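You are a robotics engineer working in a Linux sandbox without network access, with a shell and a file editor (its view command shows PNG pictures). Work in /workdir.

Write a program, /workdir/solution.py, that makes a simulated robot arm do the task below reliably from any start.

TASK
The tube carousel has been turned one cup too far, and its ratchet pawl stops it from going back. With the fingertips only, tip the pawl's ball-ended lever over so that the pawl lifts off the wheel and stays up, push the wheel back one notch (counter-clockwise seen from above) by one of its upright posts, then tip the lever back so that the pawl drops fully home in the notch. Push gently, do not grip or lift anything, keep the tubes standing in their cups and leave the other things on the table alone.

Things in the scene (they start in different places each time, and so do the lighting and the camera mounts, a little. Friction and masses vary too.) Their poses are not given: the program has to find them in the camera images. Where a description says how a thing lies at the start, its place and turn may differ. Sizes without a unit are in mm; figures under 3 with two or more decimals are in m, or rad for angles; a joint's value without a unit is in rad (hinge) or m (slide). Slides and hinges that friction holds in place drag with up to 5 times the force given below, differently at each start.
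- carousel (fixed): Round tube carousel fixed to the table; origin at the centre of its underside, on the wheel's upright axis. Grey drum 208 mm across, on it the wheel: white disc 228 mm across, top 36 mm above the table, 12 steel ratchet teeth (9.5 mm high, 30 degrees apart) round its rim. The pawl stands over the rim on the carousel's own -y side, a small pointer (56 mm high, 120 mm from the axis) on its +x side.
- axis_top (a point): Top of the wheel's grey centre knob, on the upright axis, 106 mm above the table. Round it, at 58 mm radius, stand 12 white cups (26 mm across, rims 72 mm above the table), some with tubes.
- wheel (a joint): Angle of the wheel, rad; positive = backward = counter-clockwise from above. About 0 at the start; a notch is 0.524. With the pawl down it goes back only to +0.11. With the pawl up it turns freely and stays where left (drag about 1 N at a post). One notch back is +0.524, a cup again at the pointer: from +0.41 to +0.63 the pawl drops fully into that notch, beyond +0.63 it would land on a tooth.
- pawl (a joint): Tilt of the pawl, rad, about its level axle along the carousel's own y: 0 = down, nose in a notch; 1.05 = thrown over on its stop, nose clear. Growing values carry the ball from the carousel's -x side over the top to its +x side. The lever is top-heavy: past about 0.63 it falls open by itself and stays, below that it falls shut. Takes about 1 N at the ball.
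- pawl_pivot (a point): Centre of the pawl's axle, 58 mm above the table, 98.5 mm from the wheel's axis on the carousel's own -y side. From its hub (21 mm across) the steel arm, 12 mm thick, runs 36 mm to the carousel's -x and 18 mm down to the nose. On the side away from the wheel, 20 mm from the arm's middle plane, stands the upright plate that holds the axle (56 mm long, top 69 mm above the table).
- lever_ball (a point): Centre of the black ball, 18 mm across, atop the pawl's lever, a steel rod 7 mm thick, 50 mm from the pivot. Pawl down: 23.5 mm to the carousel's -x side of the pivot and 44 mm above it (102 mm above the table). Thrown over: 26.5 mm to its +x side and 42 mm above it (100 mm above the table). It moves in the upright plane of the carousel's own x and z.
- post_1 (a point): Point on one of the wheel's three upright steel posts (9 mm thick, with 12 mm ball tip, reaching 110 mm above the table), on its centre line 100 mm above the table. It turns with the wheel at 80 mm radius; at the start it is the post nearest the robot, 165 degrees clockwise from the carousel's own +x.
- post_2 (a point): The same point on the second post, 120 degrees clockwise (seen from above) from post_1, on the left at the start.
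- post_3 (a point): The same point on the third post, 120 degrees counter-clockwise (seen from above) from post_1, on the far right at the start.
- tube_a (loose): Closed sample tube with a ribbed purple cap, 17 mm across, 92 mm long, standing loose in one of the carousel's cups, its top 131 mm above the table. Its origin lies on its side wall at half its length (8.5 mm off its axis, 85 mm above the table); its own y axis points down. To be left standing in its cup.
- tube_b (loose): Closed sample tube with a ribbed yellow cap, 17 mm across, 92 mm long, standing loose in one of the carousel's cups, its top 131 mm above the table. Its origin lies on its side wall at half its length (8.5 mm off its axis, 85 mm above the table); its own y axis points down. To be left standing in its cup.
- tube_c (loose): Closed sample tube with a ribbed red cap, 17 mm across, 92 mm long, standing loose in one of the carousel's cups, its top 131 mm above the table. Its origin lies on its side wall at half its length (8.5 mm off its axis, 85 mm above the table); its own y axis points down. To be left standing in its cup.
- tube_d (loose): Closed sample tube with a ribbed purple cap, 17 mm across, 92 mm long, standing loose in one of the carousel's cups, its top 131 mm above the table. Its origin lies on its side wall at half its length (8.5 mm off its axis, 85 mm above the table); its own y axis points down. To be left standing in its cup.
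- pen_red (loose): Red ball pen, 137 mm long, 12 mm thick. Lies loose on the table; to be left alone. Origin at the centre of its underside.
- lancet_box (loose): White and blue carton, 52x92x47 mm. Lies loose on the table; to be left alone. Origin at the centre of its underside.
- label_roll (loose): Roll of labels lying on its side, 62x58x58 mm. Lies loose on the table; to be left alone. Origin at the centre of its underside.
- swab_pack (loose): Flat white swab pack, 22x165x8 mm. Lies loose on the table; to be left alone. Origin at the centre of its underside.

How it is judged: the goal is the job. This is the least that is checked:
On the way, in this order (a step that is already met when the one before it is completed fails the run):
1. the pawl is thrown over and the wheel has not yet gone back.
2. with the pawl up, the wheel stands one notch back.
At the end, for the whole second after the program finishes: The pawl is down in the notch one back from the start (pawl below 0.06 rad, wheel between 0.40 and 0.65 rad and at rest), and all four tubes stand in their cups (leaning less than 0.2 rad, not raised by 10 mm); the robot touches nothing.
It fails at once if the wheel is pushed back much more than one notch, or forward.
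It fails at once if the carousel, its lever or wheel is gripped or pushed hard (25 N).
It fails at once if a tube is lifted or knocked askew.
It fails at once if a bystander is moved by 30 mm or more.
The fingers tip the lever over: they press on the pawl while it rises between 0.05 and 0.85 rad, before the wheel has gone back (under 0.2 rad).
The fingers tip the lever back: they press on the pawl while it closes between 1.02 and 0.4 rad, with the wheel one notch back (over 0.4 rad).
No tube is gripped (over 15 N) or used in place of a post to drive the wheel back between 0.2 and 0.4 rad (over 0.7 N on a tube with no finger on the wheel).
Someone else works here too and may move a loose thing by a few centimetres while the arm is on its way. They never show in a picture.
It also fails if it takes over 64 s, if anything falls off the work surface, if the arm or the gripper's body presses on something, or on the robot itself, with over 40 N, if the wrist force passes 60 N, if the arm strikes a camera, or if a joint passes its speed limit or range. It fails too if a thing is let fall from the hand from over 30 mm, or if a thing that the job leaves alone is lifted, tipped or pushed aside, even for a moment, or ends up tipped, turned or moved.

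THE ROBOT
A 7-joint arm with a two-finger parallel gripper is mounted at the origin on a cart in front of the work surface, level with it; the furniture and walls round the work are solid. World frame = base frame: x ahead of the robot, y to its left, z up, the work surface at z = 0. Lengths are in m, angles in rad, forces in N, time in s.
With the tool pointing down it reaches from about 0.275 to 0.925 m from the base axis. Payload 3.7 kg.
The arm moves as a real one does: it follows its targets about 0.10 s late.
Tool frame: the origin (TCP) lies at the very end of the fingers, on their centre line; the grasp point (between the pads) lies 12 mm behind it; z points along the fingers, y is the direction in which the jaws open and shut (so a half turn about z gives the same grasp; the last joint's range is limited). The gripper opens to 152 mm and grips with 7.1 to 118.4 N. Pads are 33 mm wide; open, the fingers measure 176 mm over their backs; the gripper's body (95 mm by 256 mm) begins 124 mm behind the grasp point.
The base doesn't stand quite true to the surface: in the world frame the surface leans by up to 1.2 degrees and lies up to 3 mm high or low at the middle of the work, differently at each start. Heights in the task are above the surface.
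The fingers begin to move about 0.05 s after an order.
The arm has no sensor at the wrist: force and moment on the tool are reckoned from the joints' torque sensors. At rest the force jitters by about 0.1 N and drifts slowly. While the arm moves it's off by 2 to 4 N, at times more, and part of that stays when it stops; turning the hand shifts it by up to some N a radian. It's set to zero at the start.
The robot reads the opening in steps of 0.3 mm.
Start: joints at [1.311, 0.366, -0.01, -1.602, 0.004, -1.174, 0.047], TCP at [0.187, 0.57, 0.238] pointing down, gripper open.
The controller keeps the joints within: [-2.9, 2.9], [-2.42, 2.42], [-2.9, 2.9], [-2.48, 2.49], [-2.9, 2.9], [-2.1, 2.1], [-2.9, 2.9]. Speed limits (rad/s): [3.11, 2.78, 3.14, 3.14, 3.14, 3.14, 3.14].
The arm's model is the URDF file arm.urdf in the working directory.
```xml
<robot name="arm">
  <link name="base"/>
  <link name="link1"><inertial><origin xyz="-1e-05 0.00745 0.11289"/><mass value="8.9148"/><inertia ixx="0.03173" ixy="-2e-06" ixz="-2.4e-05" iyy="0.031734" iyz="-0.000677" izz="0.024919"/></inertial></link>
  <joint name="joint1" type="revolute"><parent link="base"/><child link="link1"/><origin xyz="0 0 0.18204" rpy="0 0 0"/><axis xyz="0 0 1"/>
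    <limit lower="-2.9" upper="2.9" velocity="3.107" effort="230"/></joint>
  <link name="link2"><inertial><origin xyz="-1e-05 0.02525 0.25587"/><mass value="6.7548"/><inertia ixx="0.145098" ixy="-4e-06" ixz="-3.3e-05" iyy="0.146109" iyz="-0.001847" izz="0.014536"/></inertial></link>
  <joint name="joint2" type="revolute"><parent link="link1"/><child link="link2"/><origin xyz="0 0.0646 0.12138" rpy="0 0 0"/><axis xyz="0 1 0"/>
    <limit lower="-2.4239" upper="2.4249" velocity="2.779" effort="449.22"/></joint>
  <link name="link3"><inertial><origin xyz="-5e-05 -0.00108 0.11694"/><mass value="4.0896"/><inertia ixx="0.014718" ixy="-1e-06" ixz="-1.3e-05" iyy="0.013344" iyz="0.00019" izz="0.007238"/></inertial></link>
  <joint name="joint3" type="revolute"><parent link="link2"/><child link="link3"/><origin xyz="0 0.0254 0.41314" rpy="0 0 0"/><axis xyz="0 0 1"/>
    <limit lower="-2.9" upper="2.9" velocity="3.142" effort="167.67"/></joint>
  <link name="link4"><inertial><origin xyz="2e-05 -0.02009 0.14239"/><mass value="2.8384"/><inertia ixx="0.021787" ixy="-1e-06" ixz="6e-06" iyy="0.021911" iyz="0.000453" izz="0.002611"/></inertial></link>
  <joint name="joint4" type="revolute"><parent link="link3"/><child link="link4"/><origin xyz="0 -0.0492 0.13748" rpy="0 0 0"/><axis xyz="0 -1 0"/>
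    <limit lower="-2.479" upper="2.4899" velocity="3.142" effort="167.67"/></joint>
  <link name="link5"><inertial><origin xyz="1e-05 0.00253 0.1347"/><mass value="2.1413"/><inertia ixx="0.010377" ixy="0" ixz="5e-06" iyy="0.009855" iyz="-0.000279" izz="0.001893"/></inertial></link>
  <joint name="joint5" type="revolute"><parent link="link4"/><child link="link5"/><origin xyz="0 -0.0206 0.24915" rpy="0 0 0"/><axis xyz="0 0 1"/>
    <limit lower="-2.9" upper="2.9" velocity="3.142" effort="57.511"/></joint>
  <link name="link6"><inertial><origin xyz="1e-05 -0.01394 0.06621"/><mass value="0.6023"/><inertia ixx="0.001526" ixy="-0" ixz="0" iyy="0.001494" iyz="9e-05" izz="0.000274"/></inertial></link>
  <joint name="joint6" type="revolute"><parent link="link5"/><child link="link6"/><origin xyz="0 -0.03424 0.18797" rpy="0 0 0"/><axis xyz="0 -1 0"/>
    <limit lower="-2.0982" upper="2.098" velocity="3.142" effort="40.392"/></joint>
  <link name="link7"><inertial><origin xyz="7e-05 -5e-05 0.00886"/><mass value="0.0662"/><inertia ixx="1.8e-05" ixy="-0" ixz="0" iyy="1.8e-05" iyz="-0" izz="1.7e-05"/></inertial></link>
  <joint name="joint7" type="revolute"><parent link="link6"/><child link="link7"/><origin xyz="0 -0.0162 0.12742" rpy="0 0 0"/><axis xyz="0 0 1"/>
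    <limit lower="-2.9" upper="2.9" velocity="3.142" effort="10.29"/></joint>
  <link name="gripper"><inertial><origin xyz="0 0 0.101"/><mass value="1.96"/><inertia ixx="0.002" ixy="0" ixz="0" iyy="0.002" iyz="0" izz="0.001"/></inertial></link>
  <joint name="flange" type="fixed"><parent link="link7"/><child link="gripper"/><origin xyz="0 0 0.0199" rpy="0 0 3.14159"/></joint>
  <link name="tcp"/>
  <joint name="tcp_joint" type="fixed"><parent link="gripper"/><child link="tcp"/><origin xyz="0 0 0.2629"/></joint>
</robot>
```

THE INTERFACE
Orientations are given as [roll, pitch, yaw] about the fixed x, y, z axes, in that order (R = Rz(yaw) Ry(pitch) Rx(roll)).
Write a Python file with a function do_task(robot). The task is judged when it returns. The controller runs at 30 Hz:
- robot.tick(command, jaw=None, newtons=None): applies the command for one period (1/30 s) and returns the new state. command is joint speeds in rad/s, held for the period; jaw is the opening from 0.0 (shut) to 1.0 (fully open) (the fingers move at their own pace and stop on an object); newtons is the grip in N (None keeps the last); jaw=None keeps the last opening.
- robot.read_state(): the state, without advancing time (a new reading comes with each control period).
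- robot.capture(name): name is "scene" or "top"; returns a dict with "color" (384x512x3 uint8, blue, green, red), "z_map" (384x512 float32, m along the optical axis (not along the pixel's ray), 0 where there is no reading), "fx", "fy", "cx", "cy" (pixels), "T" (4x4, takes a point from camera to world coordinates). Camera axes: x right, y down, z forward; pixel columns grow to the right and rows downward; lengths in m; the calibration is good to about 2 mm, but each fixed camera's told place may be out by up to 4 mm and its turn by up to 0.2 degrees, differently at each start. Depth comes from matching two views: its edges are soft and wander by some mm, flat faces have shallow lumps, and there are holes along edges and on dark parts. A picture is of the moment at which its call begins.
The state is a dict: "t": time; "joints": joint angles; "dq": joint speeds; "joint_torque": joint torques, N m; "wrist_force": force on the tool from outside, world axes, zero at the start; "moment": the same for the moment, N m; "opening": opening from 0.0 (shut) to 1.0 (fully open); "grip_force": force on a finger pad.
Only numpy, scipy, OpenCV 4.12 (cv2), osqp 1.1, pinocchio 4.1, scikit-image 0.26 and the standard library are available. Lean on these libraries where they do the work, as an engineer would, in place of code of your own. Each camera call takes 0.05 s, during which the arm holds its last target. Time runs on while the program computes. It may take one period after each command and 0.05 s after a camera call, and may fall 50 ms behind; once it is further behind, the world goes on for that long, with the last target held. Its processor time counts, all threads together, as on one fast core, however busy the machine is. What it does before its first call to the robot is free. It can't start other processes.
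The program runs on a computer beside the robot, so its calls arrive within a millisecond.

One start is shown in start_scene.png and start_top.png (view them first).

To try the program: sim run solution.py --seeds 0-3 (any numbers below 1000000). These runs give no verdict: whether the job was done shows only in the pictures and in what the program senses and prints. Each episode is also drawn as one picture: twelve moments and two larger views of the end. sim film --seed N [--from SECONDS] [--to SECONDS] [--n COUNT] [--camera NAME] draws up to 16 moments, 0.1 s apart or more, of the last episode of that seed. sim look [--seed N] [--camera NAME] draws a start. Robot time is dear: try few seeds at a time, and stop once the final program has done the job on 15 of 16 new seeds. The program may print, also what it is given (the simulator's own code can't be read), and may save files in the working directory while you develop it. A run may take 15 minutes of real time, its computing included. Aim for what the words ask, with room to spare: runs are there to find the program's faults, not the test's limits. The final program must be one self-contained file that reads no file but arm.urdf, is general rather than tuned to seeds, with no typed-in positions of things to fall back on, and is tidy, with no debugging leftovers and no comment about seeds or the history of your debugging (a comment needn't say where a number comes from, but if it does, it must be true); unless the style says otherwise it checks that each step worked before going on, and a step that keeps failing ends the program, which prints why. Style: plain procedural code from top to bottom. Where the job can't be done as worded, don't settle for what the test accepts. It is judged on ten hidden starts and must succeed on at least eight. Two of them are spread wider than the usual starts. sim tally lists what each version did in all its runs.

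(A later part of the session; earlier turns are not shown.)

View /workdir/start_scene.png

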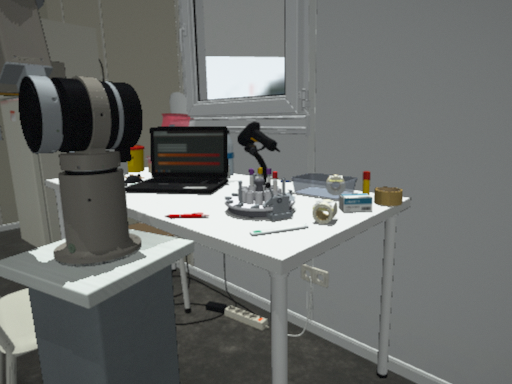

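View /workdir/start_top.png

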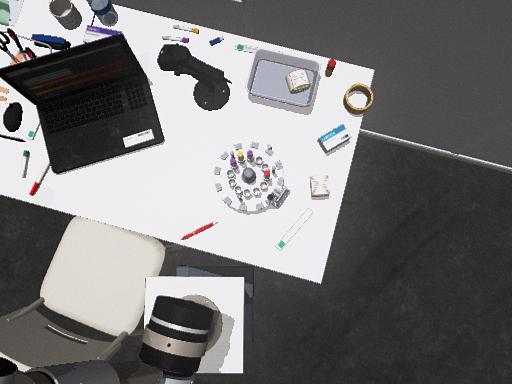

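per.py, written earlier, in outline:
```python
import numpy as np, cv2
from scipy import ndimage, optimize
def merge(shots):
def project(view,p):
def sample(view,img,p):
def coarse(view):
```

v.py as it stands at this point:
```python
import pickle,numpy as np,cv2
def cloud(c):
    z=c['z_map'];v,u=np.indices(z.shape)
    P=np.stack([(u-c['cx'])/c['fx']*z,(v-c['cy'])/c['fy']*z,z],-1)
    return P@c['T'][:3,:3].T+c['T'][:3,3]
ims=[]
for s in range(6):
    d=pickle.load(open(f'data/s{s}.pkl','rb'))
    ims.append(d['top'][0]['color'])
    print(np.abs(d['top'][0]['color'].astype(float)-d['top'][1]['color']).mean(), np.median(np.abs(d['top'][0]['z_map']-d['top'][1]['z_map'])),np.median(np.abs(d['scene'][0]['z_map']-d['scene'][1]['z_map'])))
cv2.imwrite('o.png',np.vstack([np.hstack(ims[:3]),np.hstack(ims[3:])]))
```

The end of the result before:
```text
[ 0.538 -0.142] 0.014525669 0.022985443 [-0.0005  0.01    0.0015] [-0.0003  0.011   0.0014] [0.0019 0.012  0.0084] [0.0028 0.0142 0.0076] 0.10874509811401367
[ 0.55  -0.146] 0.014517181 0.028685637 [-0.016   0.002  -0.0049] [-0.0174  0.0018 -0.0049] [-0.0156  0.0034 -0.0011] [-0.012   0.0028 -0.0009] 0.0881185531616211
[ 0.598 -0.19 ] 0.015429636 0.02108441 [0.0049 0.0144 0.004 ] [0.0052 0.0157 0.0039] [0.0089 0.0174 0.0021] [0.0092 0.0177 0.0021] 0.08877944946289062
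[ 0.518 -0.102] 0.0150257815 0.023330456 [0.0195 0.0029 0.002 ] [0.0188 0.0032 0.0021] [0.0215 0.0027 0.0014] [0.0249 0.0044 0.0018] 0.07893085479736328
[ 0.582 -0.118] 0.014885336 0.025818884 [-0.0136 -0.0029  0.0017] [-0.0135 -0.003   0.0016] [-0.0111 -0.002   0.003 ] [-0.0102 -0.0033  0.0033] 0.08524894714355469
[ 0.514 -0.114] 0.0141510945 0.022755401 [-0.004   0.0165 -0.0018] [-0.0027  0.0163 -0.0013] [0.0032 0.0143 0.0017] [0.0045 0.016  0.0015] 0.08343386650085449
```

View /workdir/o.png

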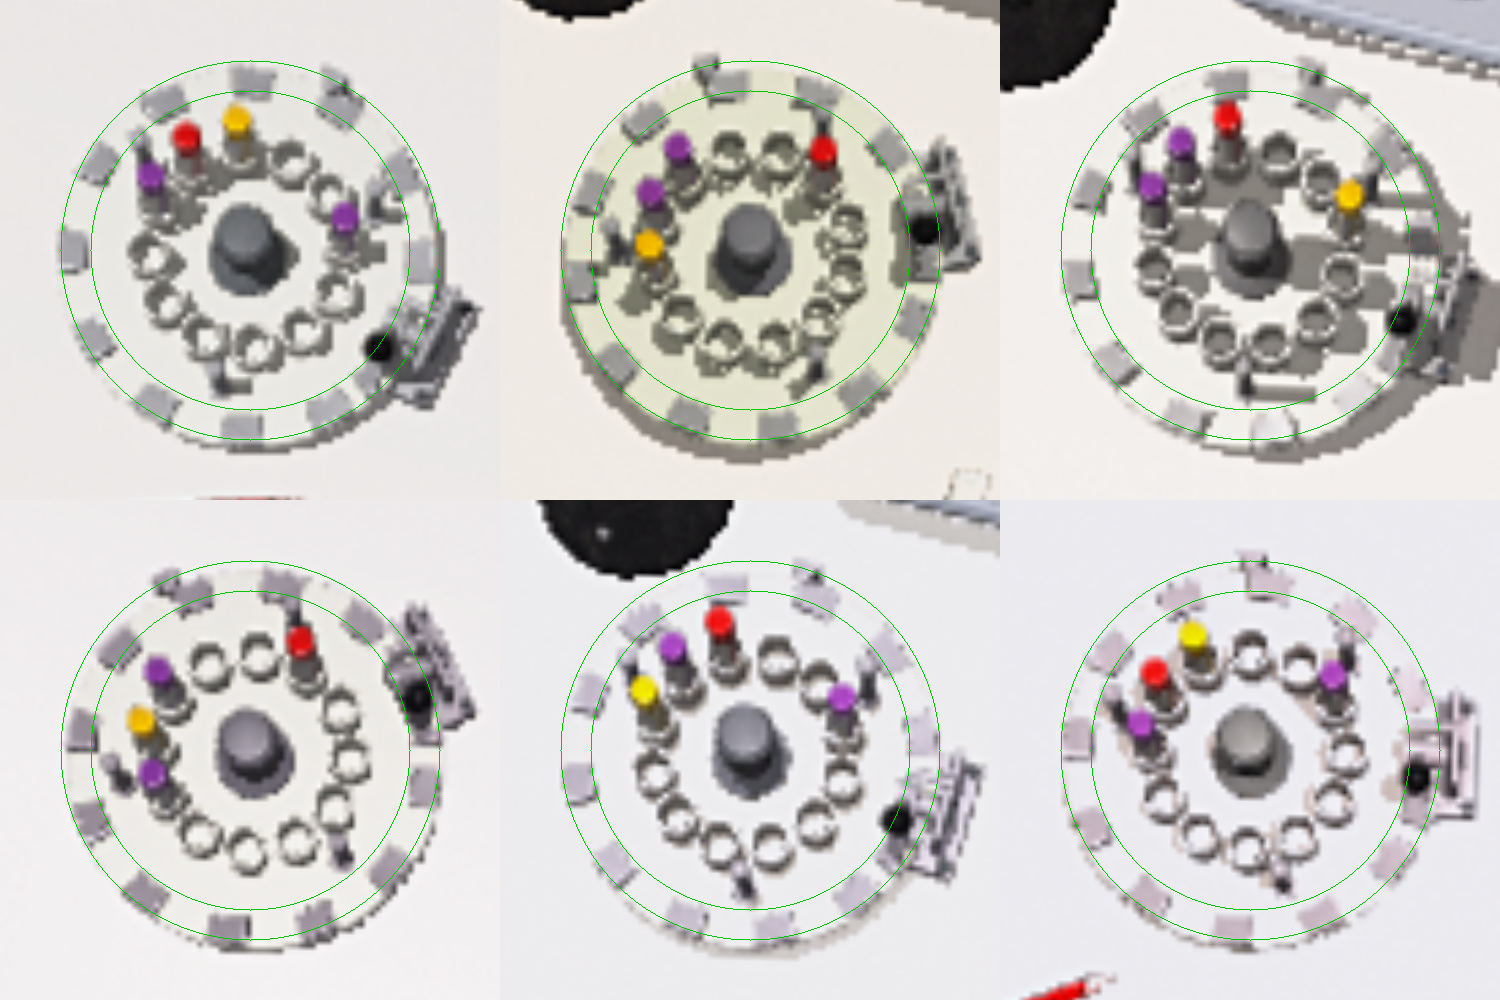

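```bash
cd /workdir; cat > t2.py <<'E'
from per import *
import pickle,time
np.set_printoptions(precision=2,suppress=True,linewidth=200)
def pol(r,a,z): 
    r,a,z=np.broadcast_arrays(r,a,z);return np.stack([r*np.cos(a),r*np.sin(a),z],-1)
for s in range(6):
    d=pickle.load(open(f'data/s{s}.pkl','rb'))
    V=merge(d['top']);c,e,e2=coarse(V);w=plane(V,c)
    n=np.array([-w[0],-w[1],1]);n/=np.linalg.norm(n);x=np.cross([0,1,0],n);x/=np.linalg.norm(x);R=np.c_[x,np.cross(n,x),n]
    W=lambda p,dx:(p+np.r_[dx[:2],0])@R.T+np.r_[c,w[2]]
    G=V['color'].mean(-1);Hh=(V['points']-np.r_[c,w[2]])@n;Hh=np.where(V['valid'],Hh,.08)
    white=np.percentile(sample(V,G,W(pol(.088,np.arange(0,6.28,.02),.036),[0,0])),80)
    dark=np.clip(1-G/white,0,1)
    a=np.arange(0,2*np.pi,np.pi/90)
    def opt(f,x0):
        x0=np.array(x0,float);r=optimize.minimize(lambda x:-f(x),x0,method='Nelder-Mead',options=dict(initial_simplex=np.vstack([x0,x0+np.diag([.002,.002,.03][:len(x0)])]),xatol=1e-4,fatol=1e-5));return r.x,-r.fun
    Hc=np.clip(Hh,0,.036)
    rim=opt(lambda x:(sample(V,Hc,W(pol(np.array([[.106],[.110]]),a,.032),x))-sample(V,Hc,W(pol(np.array([[.118],[.122]]),a,.032),x))).mean(),[0,0])
    k=np.arange(12)[:,None,None]*NOTCH
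    dk=np.clip(dark,0,.25)
    def teeth(x):
        rr=np.array([.099,.104,.109])[:,None];aa=np.linspace(-.08,.08,5)
        on=sample(V,dk,W(pol(rr,k+aa+x[2],.041),x)).mean()
        off=sample(V,dk,W(pol(rr,k+aa+x[2]+NOTCH/2,.041),x)).mean()
        return on-off
    ph=max(np.arange(0,NOTCH,.02),key=lambda p:teeth([0,0,p]));T=opt(teeth,[0,0,ph])
    dk2=np.clip(dark,0,.5)
    def cups(x):
        cc=pol(.058,k[:,0]+x[2],.06);b=np.arange(16)*np.pi/8
        return sample(V,dk2,W(cc+pol(.0115,b,0),x)).mean()-sample(V,dk2,W(cc+pol(.004,b,0),x)).mean()/2-sample(V,dk2,W(cc+pol(.018,b,0),x)).mean()/2
    ph=max(np.arange(0,NOTCH,.02),key=lambda p:cups([0,0,p]));C=opt(cups,[0,0,ph])
    blk=ndimage.gaussian_filter(np.clip((dark-.6)/.25,0,1),1.5)
    aa=np.arange(0,2*np.pi,.01);b=aa[(sample(V,blk,W(pol(.1013,aa,.102),rim[0]))).argmax()]
    B=opt(lambda x:ndimage.map_coordinates(blk,np.array(project(V,W(np.array([[0,0,.102]]),x)))[::-1],order=3)[0],pol(.1013,b,0)[:2]+rim[0])
    print(s,'rim',rim[0]*1e3,'teeth',T[0][:2]*1e3,round(T[1],3),'cups',C[0][:2]*1e3,round(C[1],3),'ball',round(B[1],2))
    for nm,o in(('rim',rim[0]),('teeth',T[0]),('cups',C[0])):
        v=B[0]-o[:2];yaw=np.arctan2(v[1],v[0])-np.arctan2(-98.5,-23.5)
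        print('   ',nm,'ballr %.1f yaw %.3f  teeth ph %.3f cups ph %.3f'%(np.hypot(*v)*1e3,yaw,(T[0][2]-yaw+NOTCH/2)%NOTCH-NOTCH/2,(C[0][2]-yaw+NOTCH/2)%NOTCH-NOTCH/2))
E
python3 t2.py
```

```text
0 rim [-1.81  3.33] teeth [-3.29  2.38] 0.201 cups [-6.5  -1.31] 0.234 ball 0.83
    rim ballr 104.9 yaw -0.470  teeth ph -0.094 cups ph 0.012
    teeth ballr 103.2 yaw -0.465  teeth ph -0.099 cups ph 0.007
    cups ballr 98.3 yaw -0.464  teeth ph -0.099 cups ph 0.006
1 rim [-3.12 -1.36] teeth [-5.59 -1.79] 0.211 cups [-0.29 -0.99] 0.068 ball 0.86
    rim ballr 101.7 yaw 0.238  teeth ph -0.092 cups ph -0.253
    teeth ballr 101.3 yaw 0.263  teeth ph -0.116 cups ph 0.246
    cups ballr 102.1 yaw 0.210  teeth ph -0.064 cups ph -0.225
2 rim [-2.01  2.38] teeth [-6.66 -0.01] 0.166 cups [-0.09  0.8 ] 0.065 ball 0.78
    rim ballr 105.9 yaw -0.306  teeth ph -0.085 cups ph 0.254
    teeth ballr 101.5 yaw -0.279  teeth ph -0.112 cups ph 0.227
    cups ballr 105.6 yaw -0.330  teeth ph -0.061 cups ph -0.246
3 rim [-5.28 -1.3 ] teeth [-4.73 -2.03] 0.208 cups [ 5.36 -1.58] 0.062 ball 0.85
    rim ballr 101.9 yaw 0.458  teeth ph -0.099 cups ph -0.223
    teeth ballr 101.1 yaw 0.455  teeth ph -0.096 cups ph -0.219
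    cups ballr 99.8 yaw 0.355  teeth ph 0.004 cups ph -0.120
4 rim [-2.97  0.65] teeth [-8.77  0.58] 0.145 cups [2.14 1.92] 0.069 ball 0.8
    rim ballr 104.0 yaw -0.309  teeth ph -0.075 cups ph 0.244
    teeth ballr 101.0 yaw -0.260  teeth ph -0.123 cups ph 0.195
    cups ballr 107.8 yaw -0.343  teeth ph -0.040 cups ph -0.246
5 rim [-2.75 -0.34] teeth [-7.23 -1.  ] 0.146 cups [3.04 2.58] 0.047 ball 0.78
    rim ballr 101.6 yaw -0.026  teeth ph -0.083 cups ph 0.254
    teeth ballr 99.9 yaw 0.016  teeth ph -0.125 cups ph 0.212
    cups ballr 106.0 yaw -0.071  teeth ph -0.038 cups ph -0.224
```

```bash
cd /workdir; python3 - <<'E'
s=open('t2.py').read()
s=s.replace("ph=max(np.arange(0,NOTCH,.02),key=lambda p:cups([0,0,p]));C=opt(cups,[0,0,ph])","C=opt(cups,[T[0][0],T[0][1],T[0][2]+.105])")
s=s.replace("    print(s,'rim'","""    col=V['color'];sat=(col.max(-1)-col.min(-1))/white
    lab,nn=ndimage.label(sat>.3);caps=[]
    for i in range(1,nn+1):
        m=lab==i
        if m.sum()<10:continue
        vv,uu=ndimage.center_of_mass(m);ray=V['T'][:3,:3]@[(uu-V['cx'])/V['fx'],(vv-V['cy'])/V['fy'],1];o=(V['T'][:3,3]-np.r_[c,w[2]])@R;ray=ray@R;p=o+ray*(.124-o[2])/ray[2]
        if np.hypot(*p[:2])<.08:caps.append(p[:2])
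    caps=np.array(caps);ia=np.round((np.arctan2(caps[:,1],caps[:,0])-C[0][2])/NOTCH)*NOTCH
    K=optimize.least_squares(lambda x:(pol(.058,ia+x[2],0)[:,:2]+x[:2]-caps).ravel()*1e3,C[0]);print('caps',K.x[:2]*1e3,'ph-cups %.3f'%(K.x[2]-C[0][2]),K.fun)
    u0,v0=[int(t) for t in project(V,W(np.array([0,0,.05]),T[0]))]
    im=cv2.resize(V['color'][v0-48:v0+48,u0-48:u0+48].astype(np.uint8),None,fx=7,fy=7,interpolation=cv2.INTER_CUBIC)
    def dr(p,cl):
        for u,v in zip(*project(V,W(p,T[0]))):cv2.circle(im,(int((u-u0+48.5)*7),int((v-v0+48.5)*7)),1,cl,-1)
    dr(pol(.114,a,.036),(0,200,0));dr(pol(.016,a[::6],.106),(0,0,255));dr(pol(.027,a[::6],.04),(255,0,0))
    for kk in range(12):dr(pol(.058,kk*NOTCH+T[0][2]+.105,.072)+pol(.013,a[::15],0),(0,0,255))
    ims.append(im)
    print(s,'rim'""").replace("for s in range(6)","ims=[]\nfor s in range(6)")
s+="cv2.imwrite('o.png',np.vstack([np.hstack(ims[:3]),np.hstack(ims[3:])]))\n"
open('t3.py','w').write(s)
E
python3 t3.py
```

View /workdir/o.png

```text
caps [-2.56  2.29] ph-cups -0.015 [ 0.58 -0.03  0.29  0.14 -0.67 -0.71 -0.21  0.6 ]
0 rim [-1.81  3.33] teeth [-3.29  2.38] 0.201 cups [-6.49 -1.31] 0.234 ball 0.83
    rim ballr 104.9 yaw -0.470  teeth ph -0.094 cups ph 0.012
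    teeth ballr 103.2 yaw -0.465  teeth ph -0.099 cups ph 0.007
    cups ballr 98.3 yaw -0.464  teeth ph -0.099 cups ph 0.006
caps [-2.4  -1.84] ph-cups 0.004 [ 0.13  0.33 -0.11 -0.42 -0.6  -0.17  0.58  0.26]
1 rim [-3.12 -1.36] teeth [-5.59 -1.79] 0.211 cups [-8.36 -0.08] 0.175 ball 0.86
    rim ballr 101.7 yaw 0.238  teeth ph -0.092 cups ph -0.002
    teeth ballr 101.3 yaw 0.263  teeth ph -0.116 cups ph -0.027
    cups ballr 103.1 yaw 0.289  teeth ph -0.142 cups ph -0.053
caps [-3.07  0.66] ph-cups -0.006 [ 0.13  0.03 -0.19 -0.12  0.05 -0.25  0.01  0.34]
2 rim [-2.01  2.38] teeth [-6.66 -0.01] 0.166 cups [-8.26 -1.33] 0.096 ball 0.78
    rim ballr 105.9 yaw -0.306  teeth ph -0.085 cups ph -0.002
    teeth ballr 101.5 yaw -0.279  teeth ph -0.112 cups ph -0.029
    cups ballr 99.6 yaw -0.272  teeth ph -0.119 cups ph -0.036
caps [-3.06 -2.07] ph-cups 0.004 [ 0.18 -0.43  0.25  0.3   0.08 -0.02 -0.51  0.15]
3 rim [-5.28 -1.3 ] teeth [-4.73 -2.03] 0.208 cups [-6.34 -3.09] 0.233 ball 0.85
    rim ballr 101.9 yaw 0.458  teeth ph -0.099 cups ph 0.002
    teeth ballr 101.1 yaw 0.455  teeth ph -0.096 cups ph 0.005
    cups ballr 100.4 yaw 0.473  teeth ph -0.114 cups ph -0.013
caps [-4.56  0.18] ph-cups -0.001 [ 0.14 -0.18 -0.46 -0.02  0.26  0.64  0.06 -0.45]
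4 rim [-2.97  0.65] teeth [-8.77  0.58] 0.145 cups [-8.47 -1.01] 0.238 ball 0.8
    rim ballr 104.0 yaw -0.309  teeth ph -0.075 cups ph 0.013
    teeth ballr 101.0 yaw -0.260  teeth ph -0.123 cups ph -0.036
    cups ballr 99.8 yaw -0.270  teeth ph -0.113 cups ph -0.025
caps [-3.93 -0.16] ph-cups 0.013 [ 0.95  0.25 -0.05 -0.18 -0.35  0.11 -0.55 -0.19]
5 rim [-2.75 -0.34] teeth [-7.23 -1.  ] 0.146 cups [-7.31 -0.3 ] 0.221 ball 0.78
    rim ballr 101.6 yaw -0.026  teeth ph -0.083 cups ph 0.007
    teeth ballr 99.9 yaw 0.016  teeth ph -0.125 cups ph -0.034
    cups ballr 100.5 yaw 0.018  teeth ph -0.127 cups ph -0.037
```

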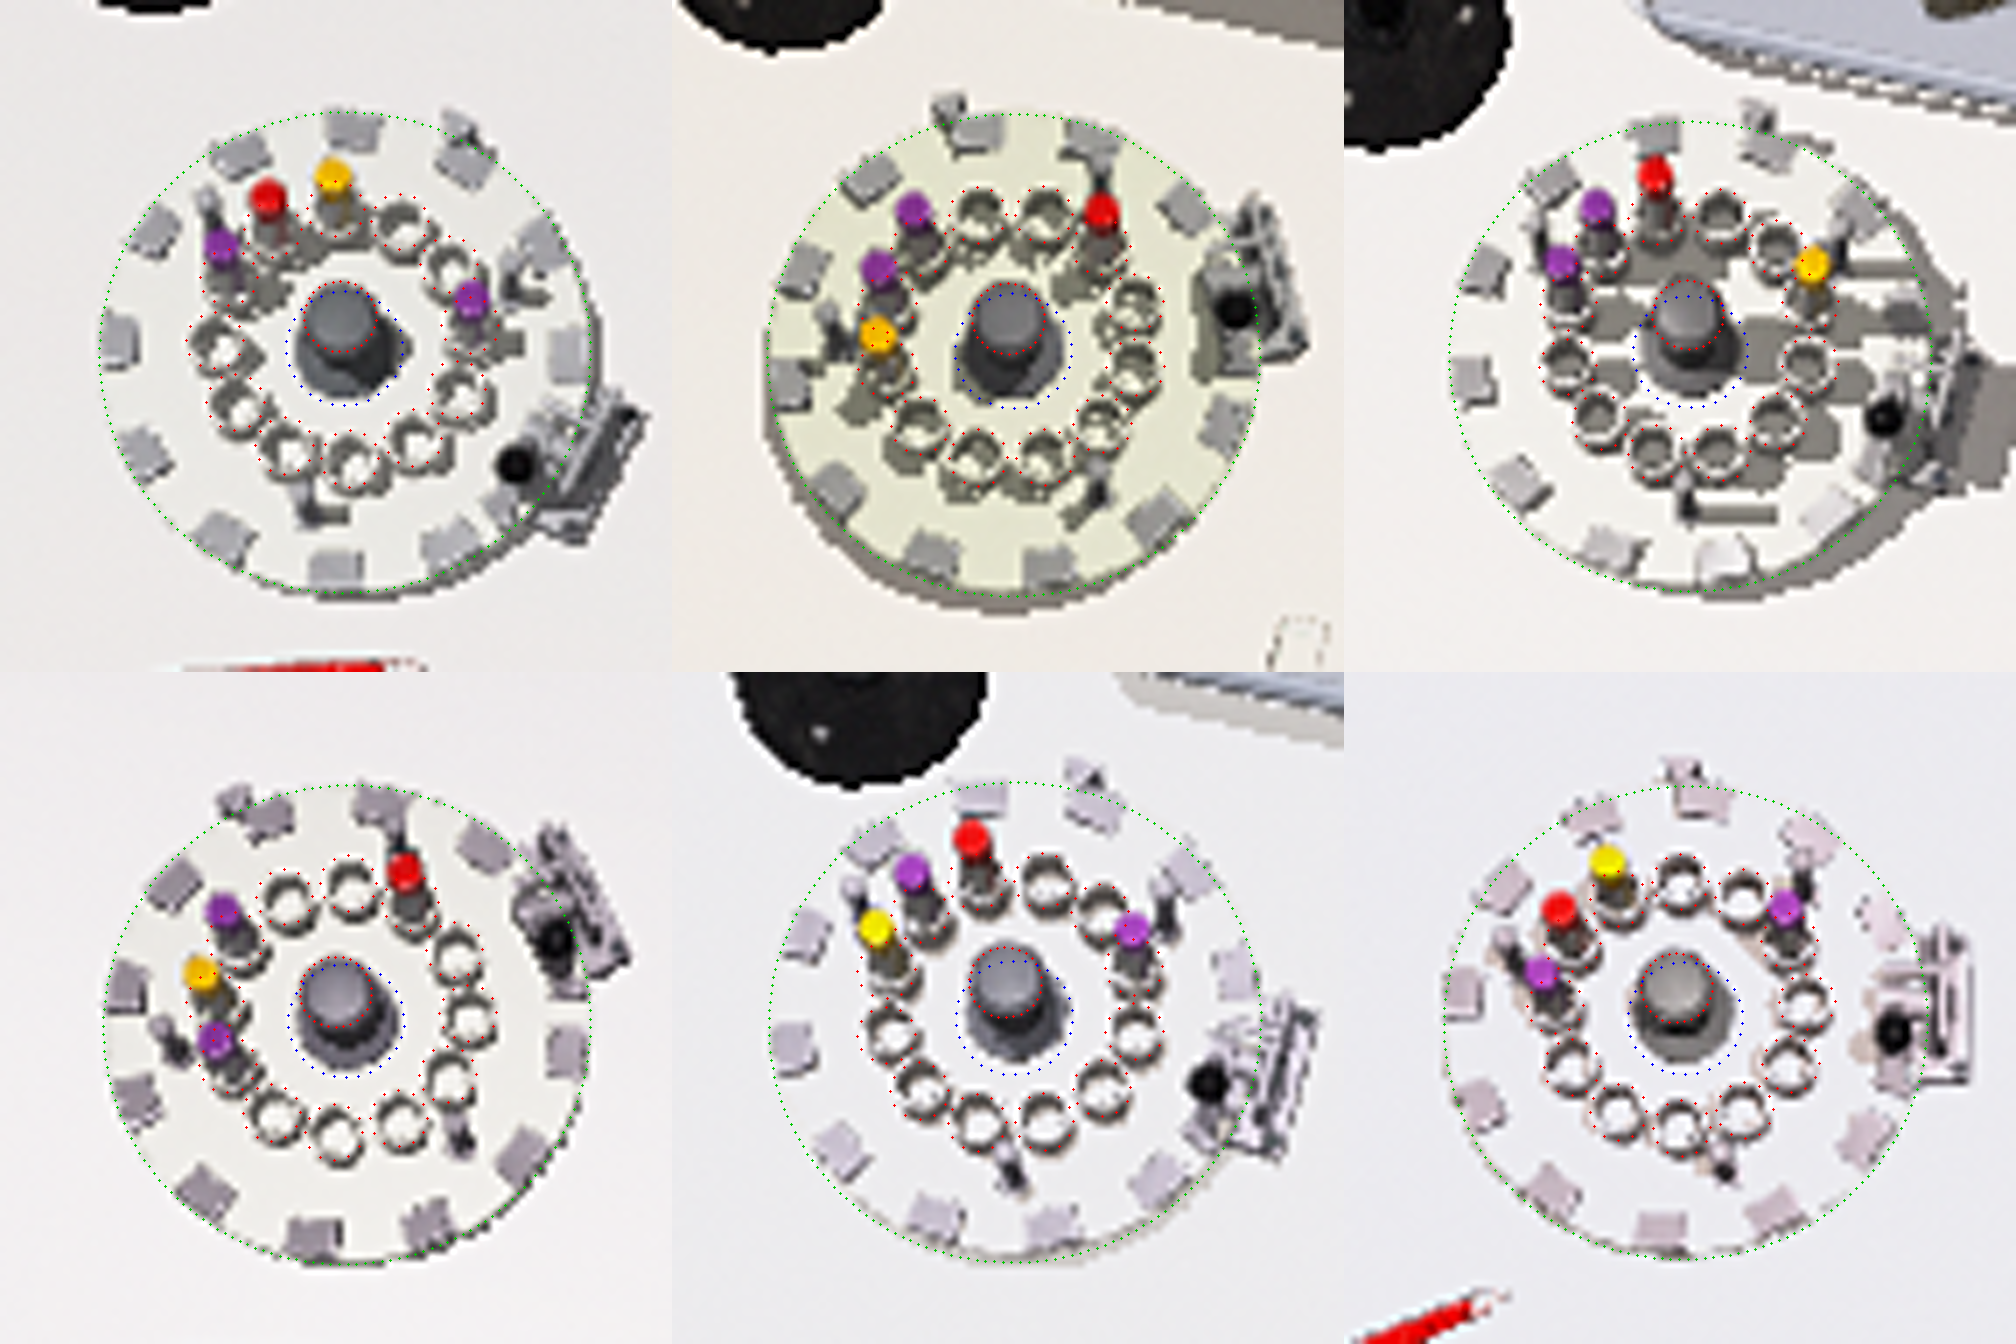

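```bash
cd /workdir; cat > solution.py <<'E'
"""Turn the tube carousel back one notch: pawl up, wheel back, pawl down.

The shut fingers point down and serve as a flat paddle. After every push the hand
moves aside and the top camera measures the pawl (by its black ball) and the wheel
(by the tubes' coloured caps). Lengths are in m, angles in rad. A hand pose is
[x, y, z, yaw] in the world; "local" points are in the carousel's own frame.
"""
import cv2
import numpy as np
import pinocchio as pin
from scipy import ndimage, optimize

# Carousel
NOTCH = np.pi / 6
CUP_RADIUS = 0.058
CAP_HEIGHT = 0.124              # middle of the part of a cap seen from above
PIVOT = np.array([0.0, -0.0985, 0.058])
LEVER_LENGTH = 0.050
LEVER_LEAN = np.arctan2(-0.0235, 0.044)   # from upright, with the pawl down
BALL_RADIUS = 0.009
POST_ANGLE = np.radians(-165)
POST_RADIUS = 0.080
POST_TIP_RADIUS = 0.006

# Hand
FINGER_THICKNESS = 0.012
BODY_HALF_SIZE = np.array([0.0475, 0.128])
BODY_ABOVE_TCP = 0.136
GRIP = 20.0

# Motion
RATE = 30
PUSH_HEIGHT = 0.091             # over the cups and the pawl's arm, under ball and post tip
TRAVEL_HEIGHT = 0.200
APPROACH_GAP = 0.014            # the finger comes down this far from what it will push
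TRAVEL_SPEED, DOWN_SPEED, UP_SPEED, PUSH_SPEED = 0.35, 0.09, 0.15, 0.025
TURN_SPEED = 1.6
FORCE_LIMIT = 14.0
OPEN_PUSH_TO, SHUT_PUSH_TO = 0.85, 0.25   # pawl angles well past the tipping point
FIRST_WHEEL_PUSH = 0.40         # short of the notch by more than the camera's error

# Checks
PAWL_UP, PAWL_DOWN = 0.90, 0.05
WHEEL_TOLERANCE = 0.05
TRIES = 3
LAST_PUSH_TIME = 53.0

MODEL = pin.buildModelFromUrdf("arm.urdf")
DATA = MODEL.createData()
TCP = MODEL.getFrameId("tcp")


class StepFailed(Exception):
    """A step cannot be done; the message says why."""


# ---------------------------------------------------------------- geometry

def wrap(angle, period=2 * np.pi):
    return (angle + period / 2) % period - period / 2


def polar(radius, angle, height):
    return np.stack(np.broadcast_arrays(radius * np.cos(angle), radius * np.sin(angle), height), -1)


def to_world(frame, local):
    return local @ frame.rotation.T + frame.translation


def ball_centre(pawl):
    lean = LEVER_LEAN + np.asarray(pawl)
    return PIVOT + LEVER_LENGTH * np.stack([np.sin(lean), 0 * lean, np.cos(lean)], -1)


# ---------------------------------------------------------------- camera

def take_view(robot, shots=3):
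    """Average a few top pictures and add each pixel's world point."""
    pictures = [robot.capture("top") for _ in range(shots)]
    view = dict(pictures[0])
    view["color"] = np.mean([p["color"] for p in pictures], axis=0, dtype=np.float32)
    depths = np.array([p["z_map"] for p in pictures])
    depth = depths.sum(0) / np.maximum((depths > 0).sum(0), 1)
    rows, cols = np.nonzero(depth)
    view["cloud"] = view["T"][:3, 3] + rays(view, cols, rows) * depth[rows, cols, None]
    return view


def rays(view, cols, rows):
    x, y = (cols - view["cx"]) / view["fx"], (rows - view["cy"]) / view["fy"]
    return np.stack([x, y, np.ones_like(x)], -1) @ view["T"][:3, :3].T


def project(view, points):
    """Pixel [column, row] of world points."""
    p = (points - view["T"][:3, 3]) @ view["T"][:3, :3]
    return p[..., :2] / p[..., 2:] * [view["fx"], view["fy"]] + [view["cx"], view["cy"]]


def back_project(view, frame, pixels, height):
    """Local points at the given height that are seen at these pixels."""
    eye = frame.actInv(view["T"][:3, 3].copy())
    along = rays(view, pixels[..., 0], pixels[..., 1]) @ frame.rotation
    return eye + along * (height - eye[2]) / along[..., 2:]


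def sample(image, pixels):
    return ndimage.map_coordinates(image, [pixels[..., 1], pixels[..., 0]], order=1, mode="nearest")


# ---------------------------------------------------------------- perception

def centre_candidates(view, count=4):
    """Places, best first, where the height map looks like disc, cups and knob."""
    cell, reach, half = 0.004, 1.0, 34
    cloud = view["cloud"]
    cloud = cloud[(np.abs(cloud[:, :2]) < reach).all(1) & (cloud[:, 2] > -0.1)]
    index = ((cloud[:, :2] + reach) / cell).astype(int)
    heights = np.full((round(2 * reach / cell) + 1,) * 2, -1.0)
    np.maximum.at(heights, tuple(index.T), cloud[:, 2])
    heights = np.where(heights > -1, heights, cv2.dilate(heights, np.ones((3, 3))))
    heights = np.clip(heights, -0.02, 0.09).astype(np.float32)

    axis = np.arange(-half, half + 1) * cell
    r = np.hypot(*np.meshgrid(axis, axis))
    template = np.select([r < 0.018, r < 0.043, r < 0.072, r < 0.114], [0.09, 0.042, 0.062, 0.038])
    misfit = cv2.matchTemplate(heights, template.astype(np.float32), cv2.TM_SQDIFF,
                               mask=(r < half * cell).astype(np.float32))
    places = []
    for _ in range(count):
        i, j = np.unravel_index(misfit.argmin(), misfit.shape)
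        places.append((np.array([i, j]) + half + 0.5) * cell - reach)
        misfit[max(i - 10, 0):i + 11, max(j - 10, 0):j + 11] = np.inf
    return places


def table_frame(view, centre):
    """Frame lying on the table at `centre`, from a plane fitted round the carousel."""
    offsets = view["cloud"] - np.append(centre, 0)
    r = np.hypot(offsets[:, 0], offsets[:, 1])
    ring = offsets[(r > 0.135) & (r < 0.35) & (np.abs(offsets[:, 2]) < 0.03)]
    terms = np.column_stack([ring[:, :2], np.ones(len(ring))])
    on_table = np.abs(ring[:, 2] - np.median(ring[:, 2])) < 0.012
    for _ in range(5):
        plane = np.linalg.lstsq(terms[on_table], ring[on_table, 2], rcond=None)[0]
        on_table = np.abs(terms @ plane - ring[:, 2]) < 0.007
    return pin.SE3(pin.rpy.rpyToMatrix(plane[1], -plane[0], 0), np.append(centre, plane[2]))


def find_caps(view, frame):
    """Local positions of the coloured caps on the ring of cups."""
    brightest = view["color"].max(-1)
    chroma = brightest - view["color"].min(-1)
    coloured = (chroma > 0.4 * brightest) & (chroma > 25)
    _, _, stats, centres = cv2.connectedComponentsWithStats(coloured.astype(np.uint8), connectivity=4)
    area = stats[:, cv2.CC_STAT_AREA]
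    caps = back_project(view, frame, centres[(area >= 10) & (area <= 80)], CAP_HEIGHT)
    return caps[np.abs(np.hypot(caps[:, 0], caps[:, 1]) - CUP_RADIUS) < 0.018]


def find_ball(view, frame, places):
    """Pixel of the black ball, which is near one of the local `places`; None if not seen."""
    grey = view["color"].mean(-1)
    disc = polar(0.088, np.linspace(0, 2 * np.pi, 200), 0.036)
    white = np.percentile(sample(grey, project(view, to_world(frame, disc))), 85)
    black = np.clip((0.30 - grey / white) / 0.15, 0, 1)
    pixels = project(view, to_world(frame, places))
    scores = sample(cv2.GaussianBlur(black, (0, 0), 1.5), pixels)
    if scores.max() < 0.25:
        return None
    pixel = pixels[scores.argmax()]
    rows, cols = np.indices(black.shape)
    near = (np.abs(cols - pixel[0]) < 9) & (np.abs(rows - pixel[1]) < 9)
    spots, weights = np.column_stack([cols[near], rows[near]]), black[near]
    for _ in range(6):
        window = np.clip(4.0 - np.linalg.norm(spots - pixel, axis=1), 0, 1)
        pixel = np.average(spots, axis=0, weights=weights * window)
    return pixel


def fit_carousel(view, centre):
    """Fit the carousel's frame and starting wheel angle to caps and ball; None if they don't fit."""
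    table = table_frame(view, centre)
    caps = find_caps(view, table)
    down = ball_centre(0.0)
    ball_radius, ball_angle = np.hypot(down[0], down[1]), np.arctan2(down[1], down[0])
    pixel = find_ball(view, table, polar(ball_radius, np.linspace(0, 2 * np.pi, 400), down[2]))
    if pixel is None or len(caps) < 3:
        return None
    ball = back_project(view, table, pixel, down[2])
    yaw = np.arctan2(ball[1], ball[0]) - ball_angle
    cups = np.round((np.arctan2(caps[:, 1], caps[:, 0]) - yaw) / NOTCH) * NOTCH

    def residuals(p):
        x, y, turn, wheel = p
        model = np.vstack([polar(CUP_RADIUS, cups + turn + wheel, 0), polar(ball_radius, ball_angle + turn, 0)])
        return (model[:, :2] + [x, y] - np.vstack([caps, ball])[:, :2]).ravel()

    fit = optimize.least_squares(residuals, [0, 0, yaw, 0], method="lm")
    x, y, yaw, wheel = fit.x
    if np.abs(fit.fun).max() > 0.006 or abs(wheel) > 0.15:
        return None
    frame = table * pin.SE3(pin.rpy.rpyToMatrix(0, 0, yaw), np.array([x, y, 0]))
    return {
        "frame": frame,
        "yaw": wrap(yaw),
        # The surface is nominally at z = 0, and that is about as sure as the camera's reading.
        "level_shift": -frame.translation[2] / 2,
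        "cups": cups,
        "start_wheel": wheel,
        "ball_pixel_shift": pixel - project(view, to_world(frame, down)),
        "tall_points": view["cloud"][(view["cloud"][:, 2] > 0.17) & (view["cloud"][:, 2] < 0.6)],
    }


def find_carousel(robot):
    for _ in range(TRIES):
        view = take_view(robot, shots=4)
        for centre in centre_candidates(view):
            carousel = fit_carousel(view, centre)
            if carousel is not None:
                return carousel
    raise StepFailed("the carousel, with its tubes in and its pawl down, was not found")


def measure(robot, carousel):
    """Pawl and wheel angles. The arm must be out of the top camera's way."""
    frame, cups = carousel["frame"], carousel["cups"]
    pawls = np.arange(-0.15, 1.2, 0.005)
    wheels = np.arange(-0.2, 0.9, 0.005)
    for _ in range(TRIES):
        view = take_view(robot)
        pixel = find_ball(view, frame, ball_centre(pawls))
        caps = find_caps(view, frame)
        if pixel is None or len(caps) < 3:
            continue
        arc = project(view, to_world(frame, ball_centre(pawls))) + carousel["ball_pixel_shift"]
        pawl = pawls[np.linalg.norm(arc - pixel, axis=1).argmin()]
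        # Angle from each cap to its nearest filled cup, for every trial angle of the wheel.
        cap_angles = np.arctan2(caps[:, 1], caps[:, 0])
        gaps = np.abs(wrap(cap_angles[:, None] - cups - wheels[:, None, None])).min(-1)
        best = (np.minimum(gaps, 0.15) ** 2).sum(-1).argmin()
        if np.median(gaps[best]) < 0.08:
            print(f"{robot.read_state()['t']:5.1f} s: pawl {pawl:.3f}, wheel {wheels[best]:.3f}")
            return pawl, wheels[best]
    raise StepFailed("the lever's ball or the tubes' caps are not where they should be in the picture")


# ---------------------------------------------------------------- arm

def tcp_placement(joints):
    pin.framesForwardKinematics(MODEL, DATA, joints)
    return DATA.oMf[TCP].copy()


def solve_joints(joints, pose):
    """Joint angles near `joints` for a hand pose. Joint 3 is held, which keeps the elbow up."""
    rotation = pin.rpy.rpyToMatrix(np.pi, 0, pose[3])
    joints = joints.copy()
    for _ in range(20):
        now = tcp_placement(joints)
        error = np.append(pose[:3] - now.translation, pin.log3(rotation @ now.rotation.T))
        if np.abs(error).max() < 1e-5:
            if (joints > MODEL.lowerPositionLimit + 0.03).all() and (joints < MODEL.upperPositionLimit - 0.03).all():
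                return joints
            break
        jacobian = pin.computeFrameJacobian(MODEL, DATA, joints, TCP, pin.LOCAL_WORLD_ALIGNED)
        jacobian[:, 2] = 0
        joints += np.linalg.lstsq(jacobian, error, rcond=None)[0]
    raise StepFailed(f"the hand cannot reach {np.round(pose, 3)}")


def start_arm(robot):
    """The arm's commanded joints and hand pose, kept up to date by `command`."""
    joints = np.array(robot.read_state()["joints"])
    now = tcp_placement(joints)
    return {"joints": joints, "pose": np.append(now.translation, pin.rpy.matrixToRpy(now.rotation)[2])}


def command(robot, arm, pose):
    joints = solve_joints(arm["joints"], pose)
    state = robot.tick((joints - arm["joints"]) * RATE, jaw=0.0, newtons=GRIP)
    arm["joints"], arm["pose"] = joints, pose
    return state


def hold(robot, arm, seconds):
    for _ in range(round(seconds * RATE)):
        command(robot, arm, arm["pose"])


def move(robot, arm, waypoints, speed, ramp=0.35, guarded=False):
    """Run through the waypoints at an even speed. A guarded move that meets too much
    force returns False, after going back a few periods along its path."""
    path = np.vstack([arm["pose"], waypoints])
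    steps = np.diff(path, axis=0)
    durations = np.maximum(np.linalg.norm(steps[:, :3], axis=1) / speed, np.abs(steps[:, 3]) / TURN_SPEED)
    times = np.append(0, np.cumsum(durations))
    pace = np.convolve(np.ones(int(times[-1] * RATE) + 1), np.hanning(round(ramp * RATE) + 2))
    progress = np.cumsum(pace) / pace.sum() * times[-1]
    poses = np.column_stack([np.interp(progress, times, column) for column in path.T])

    rest_force = np.array(robot.read_state()["wrist_force"])
    for i, pose in enumerate(poses):
        force = np.linalg.norm(command(robot, arm, pose)["wrist_force"] - rest_force)
        if guarded and force > FORCE_LIMIT:
            print(f"stopped by a force of {force:.0f} N")
            for earlier in poses[max(i - 8, 0):i][::-1]:
                command(robot, arm, earlier)
            return False
    return True


def at_height(pose, height):
    return np.array([pose[0], pose[1], height, pose[3]])


def stand_aside(robot, arm, carousel):
    """Swing the hand to the left of the carousel, out of the top camera's way."""
    x, y, _ = carousel["frame"].translation
    bearing = np.arctan2(y, x) + 0.65
    yaw = bearing + np.clip(arm["pose"][3] - bearing, -1.6, 1.6)
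    move(robot, arm, np.append(polar(0.42, bearing, TRAVEL_HEIGHT), yaw), TRAVEL_SPEED, ramp=0.5)
    hold(robot, arm, 0.15)


# ---------------------------------------------------------------- pushing

def paddle_poses(carousel, centres, headings, radius):
    """Hand poses at which a finger's back, facing the local `headings`, just touches
    a ball of this radius at the local `centres`."""
    local = centres - polar(radius + FINGER_THICKNESS, headings, 0)
    local[:, 2] = PUSH_HEIGHT
    points = to_world(carousel["frame"], local) + [0, 0, carousel["level_shift"]]
    yaws = carousel["yaw"] + headings + np.pi / 2 + np.zeros(len(points))
    # Of the two equal hand turns, take the one that keeps the last joint nearer mid-range.
    twist = yaws[0] - np.arctan2(points[0, 1], points[0, 0])
    return np.column_stack([points, yaws + wrap(twist, np.pi) - twist])


def body_clearance(carousel, poses):
    """Least distance from the gripper's body to anything tall on the table."""
    least = 0.1
    for x, y, z, yaw in poses:
        points = (carousel["tall_points"] - [x, y, z]) @ pin.rpy.rpyToMatrix(0, 0, yaw)
        outside = np.column_stack([np.abs(points[:, :2]) - BODY_HALF_SIZE, BODY_ABOVE_TCP - points[:, 2]])
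        least = np.linalg.norm(np.maximum(outside, 0), axis=1).min(initial=least)
    return least


def choose_stroke(carousel, centres, headings, radius):
    """Poses for a push, with the hand skewed no more than it takes to clear tall things."""
    strokes = [paddle_poses(carousel, centres, headings + skew, radius)
               for skew in np.radians([0, -15, 15, -30, 30, -45, 45])]
    clearances = [min(body_clearance(carousel, poses), 0.025) for poses in strokes]
    if max(clearances) < 0.005:
        raise StepFailed("there is no room for the gripper's body")
    return strokes[np.argmax(clearances)]


def push(robot, arm, carousel, stroke):
    """Come down at the stroke's start, run it, ease off, rise and stand aside.
    Returns whether the stroke was run to its end."""
    if robot.read_state()["t"] > LAST_PUSH_TIME:
        raise StepFailed("there is no time left for another push")
    move(robot, arm, at_height(stroke[0], TRAVEL_HEIGHT), TRAVEL_SPEED, ramp=0.5)
    hold(robot, arm, 0.15)
    done = move(robot, arm, stroke[0], DOWN_SPEED, guarded=True)
    if done:
        hold(robot, arm, 0.15)
        done = move(robot, arm, stroke[1:], PUSH_SPEED, guarded=True)
    if done:
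        hold(robot, arm, 0.2)
        back = stroke[-2] - stroke[-1]
        move(robot, arm, stroke[-1] + back * 0.004 / np.linalg.norm(back[:3]), PUSH_SPEED, ramp=0.15)
    move(robot, arm, at_height(arm["pose"], TRAVEL_HEIGHT), UP_SPEED)
    stand_aside(robot, arm, carousel)
    return done


def push_lever(robot, arm, carousel, pawl, goal):
    """Push the ball in a level line from one pawl angle to another."""
    start, end = ball_centre(pawl), ball_centre(goal)
    sense = np.sign(goal - pawl)
    start[0] -= sense * APPROACH_GAP
    heading = 0.0 if sense > 0 else np.pi
    push(robot, arm, carousel, choose_stroke(carousel, np.linspace(start, end, 6), heading, BALL_RADIUS))


def push_post(robot, arm, carousel, wheel, goal):
    """Push the nearest post along its circle from one wheel angle to another."""
    angles = POST_ANGLE + np.linspace(wheel - APPROACH_GAP / POST_RADIUS, goal, 12)
    stroke = choose_stroke(carousel, polar(POST_RADIUS, angles, 0), angles + np.pi / 2, POST_TIP_RADIUS)
    return push(robot, arm, carousel, stroke)


# ---------------------------------------------------------------- the job

def throw_pawl_over(robot, arm, carousel):
    pawl = 0.0
    for attempt in range(TRIES):
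        push_lever(robot, arm, carousel, pawl, max(OPEN_PUSH_TO + 0.1 * attempt, pawl + 0.05))
        pawl, wheel = measure(robot, carousel)
        if pawl > PAWL_UP:
            return wheel
    raise StepFailed(f"the pawl does not stay up (it is at {pawl:.2f} rad)")


def turn_wheel_back(robot, arm, carousel, wheel):
    """Push most of the way, see how far the wheel lags the finger, and push the rest."""
    lag, goal = 0.0, FIRST_WHEEL_PUSH
    for _ in range(TRIES + 1):
        before = wheel
        done = push_post(robot, arm, carousel, wheel + lag, goal + lag)
        pawl, wheel = measure(robot, carousel)
        if pawl < PAWL_UP:
            raise StepFailed("the pawl fell while the wheel was being turned")
        if wheel > NOTCH + 2 * WHEEL_TOLERANCE:
            raise StepFailed(f"the wheel went past the notch (it is at {wheel:.2f} rad)")
        if wheel > NOTCH - WHEEL_TOLERANCE:
            return pawl
        if done and wheel > before + 0.02:
            lag, goal = np.clip(lag + goal - wheel, -0.15, 0.15), NOTCH
    raise StepFailed(f"the wheel does not reach the notch (it is at {wheel:.2f} rad)")


def drop_pawl(robot, arm, carousel, pawl):
    for attempt in range(TRIES):
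        push_lever(robot, arm, carousel, pawl, min(SHUT_PUSH_TO - 0.1 * attempt, pawl - 0.05))
        pawl, wheel = measure(robot, carousel)
        if abs(wheel - NOTCH) > 2 * WHEEL_TOLERANCE:
            raise StepFailed(f"the wheel has left the notch (it is at {wheel:.2f} rad)")
        if pawl < PAWL_DOWN:
            return
    raise StepFailed(f"the pawl does not drop home (it is at {pawl:.2f} rad)")


def do_task(robot):
    arm = start_arm(robot)
    try:
        carousel = find_carousel(robot)
        if (np.abs(wrap(carousel["cups"] - POST_ANGLE)) < NOTCH).any():
            raise StepFailed("a tube stands next to the nearest post, in the finger's way")
        wheel = throw_pawl_over(robot, arm, carousel)
        pawl = turn_wheel_back(robot, arm, carousel, wheel)
        drop_pawl(robot, arm, carousel, pawl)
        print("done: the wheel is one notch back and the pawl is home")
    except StepFailed as failure:
        print(f"stopped: {failure}")
E
cat > off.py <<'E'
import pickle,numpy as np,time,sys,glob
import solution as S
np.set_printoptions(precision=4,suppress=True,linewidth=200)
class R:
    def __init__(s,d):s.d=d;s.i=0;s.q=d['s']['joints'].copy();s.t=0;s.mx=0;s.qs=[]
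    def capture(s,n):s.i+=1;s.t+=.05;return s.d[n][s.i%len(s.d[n])]
    def read_state(s):return dict(t=s.t,joints=s.q,wrist_force=np.zeros(3))
    def tick(s,c,**k):s.q=s.q+c/30;s.t+=1/30;s.mx=max(s.mx,np.abs(c).max());s.qs.append(s.q);return s.read_state()
if __name__=='__main__':
  for f in sorted(glob.glob('data/s*.pkl')):
    r=R(pickle.load(open(f,'rb')));t=time.time();c=S.find_carousel(r)
    print(f,c['frame'].translation,c['yaw'],np.degrees(c['cups']),c['start_wheel'],c['ball_pixel_shift'],time.time()-t)
    S.measure(r,c);a=S.start_arm(r)
    oc=S.choose_stroke
    def cs(c,ce,h,ra):
        p=oc(c,ce,h,ra);print('  clear',S.body_clearance(c,S.paddle_poses(c,ce,h,ra)),S.body_clearance(c,p),p[0]);return p
    S.choose_stroke=cs
    S.push_lever(r,a,c,0,.85);S.push_post(r,a,c,0,.4);S.push_post(r,a,c,.4,.524);S.push_lever(r,a,c,1.05,.25)
    S.choose_stroke=oc
    print(r.t,r.mx,np.abs(np.diff(r.qs,2,axis=0)).max()*900,np.abs(r.qs).max(0))
E
python3 off.py
```

```text
data/s0.pkl [ 0.5345 -0.1405  0.0015] -0.4689847119846693 [ 30.  60.  90. -60.] 0.008240513924694921 [0.192  0.1613] 0.09121417999267578
  0.3 s: pawl 0.000, wheel 0.010
  clear 0.1 0.1 [ 0.4377 -0.2027  0.0911  1.1018]
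  clear 0.1 0.1 [ 0.467  -0.0948  0.0922 -0.3822]
  clear 0.1 0.1 [ 0.4542 -0.1248  0.0919  0.0178]
  clear 0.1 0.1 [ 0.5449 -0.257   0.0906  1.1018]
37.38333333333378 1.44703196786896 5.485920533512016 [1.3109 0.5117 0.01   2.1559 0.0064 1.1717 1.4981]
data/s1.pkl [ 0.5463 -0.1479 -0.0048] 0.2430875555105949 [-60.  30.  60.  90.] -0.006002489582649656 [-0.1515  0.0038] 0.08110475540161133
  0.3 s: pawl 0.000, wheel -0.005
  clear 0.1 0.1 [ 0.5147 -0.2578  0.0889 -1.3277]
  clear 0.1 0.1 [ 0.4663 -0.157   0.0899  0.3299]
  clear 0.1 0.1 [ 0.4762 -0.188   0.0897  0.7299]
  clear 0.06967691810370207 0.06967691810370207 [ 0.6312 -0.2289  0.087  -1.3277]
38.81666666666703 2.4058476097416026 8.999667153718072 [1.3109 0.6151 0.01   2.0971 0.0071 1.1716 1.6707]
data/s2.pkl [ 0.5937 -0.1899  0.0039] -0.29737707246014233 [ 30.  60.  90. -60.] -0.016132917213809928 [0.308  0.1645] 0.08127593994140625
  0.3 s: pawl 0.000, wheel -0.015
  clear 0.1 0.1 [ 0.5084 -0.2683  0.0913 -1.8682]
  clear 0.1 0.1 [ 0.5188 -0.157   0.0931 -0.2106]
  clear 0.1 0.1 [ 0.5113 -0.1887  0.0926  0.1894]
  clear 0.1 0.1 [ 0.6232 -0.3035  0.0914 -1.8682]
38.48333333333372 1.910203046735921 7.279610798698144 [1.3109 0.643  0.01   2.1064 0.0072 1.1888 1.6707]
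data/s3.pkl [ 0.5141 -0.1042  0.002 ] 0.45305379623335185 [-60.  30.  60.  90.] 0.005442277456452882 [-0.1308  0.0304] 0.07781457901000977
  0.3 s: pawl 0.000, wheel 0.005
  clear 0.08246303353725572 0.08246303353725572 [ 0.5027 -0.2186  0.0916 -1.1177]
  clear 0.1 0.1 [ 0.4344 -0.1301  0.0904  0.5399]
  clear 0.1 0.1 [ 0.4505 -0.1584  0.0906  0.9399]
  clear 0.025029551953655013 0.025029551953655013 [ 0.6107 -0.166   0.0938 -1.1177]
38.28333333333373 2.2916101174884416 8.442618546317116 [1.3109 0.5513 0.01   2.1164 0.0067 1.1717 1.6384]
Traceback (most recent call last):
  File "/workdir/off.py", line 11, in <module>
    r=R(pickle.load(open(f,'rb')));t=time.time();c=S.find_carousel(r)
                                                   ~~~~~~~~~~~~~~~^^^
  File "/workdir/solution.py", line 224, in find_carousel
    raise StepFailed("the carousel, with its tubes in and its pawl down, was not found")
solution.StepFailed: the carousel, with its tubes in and its pawl down, was not found
```

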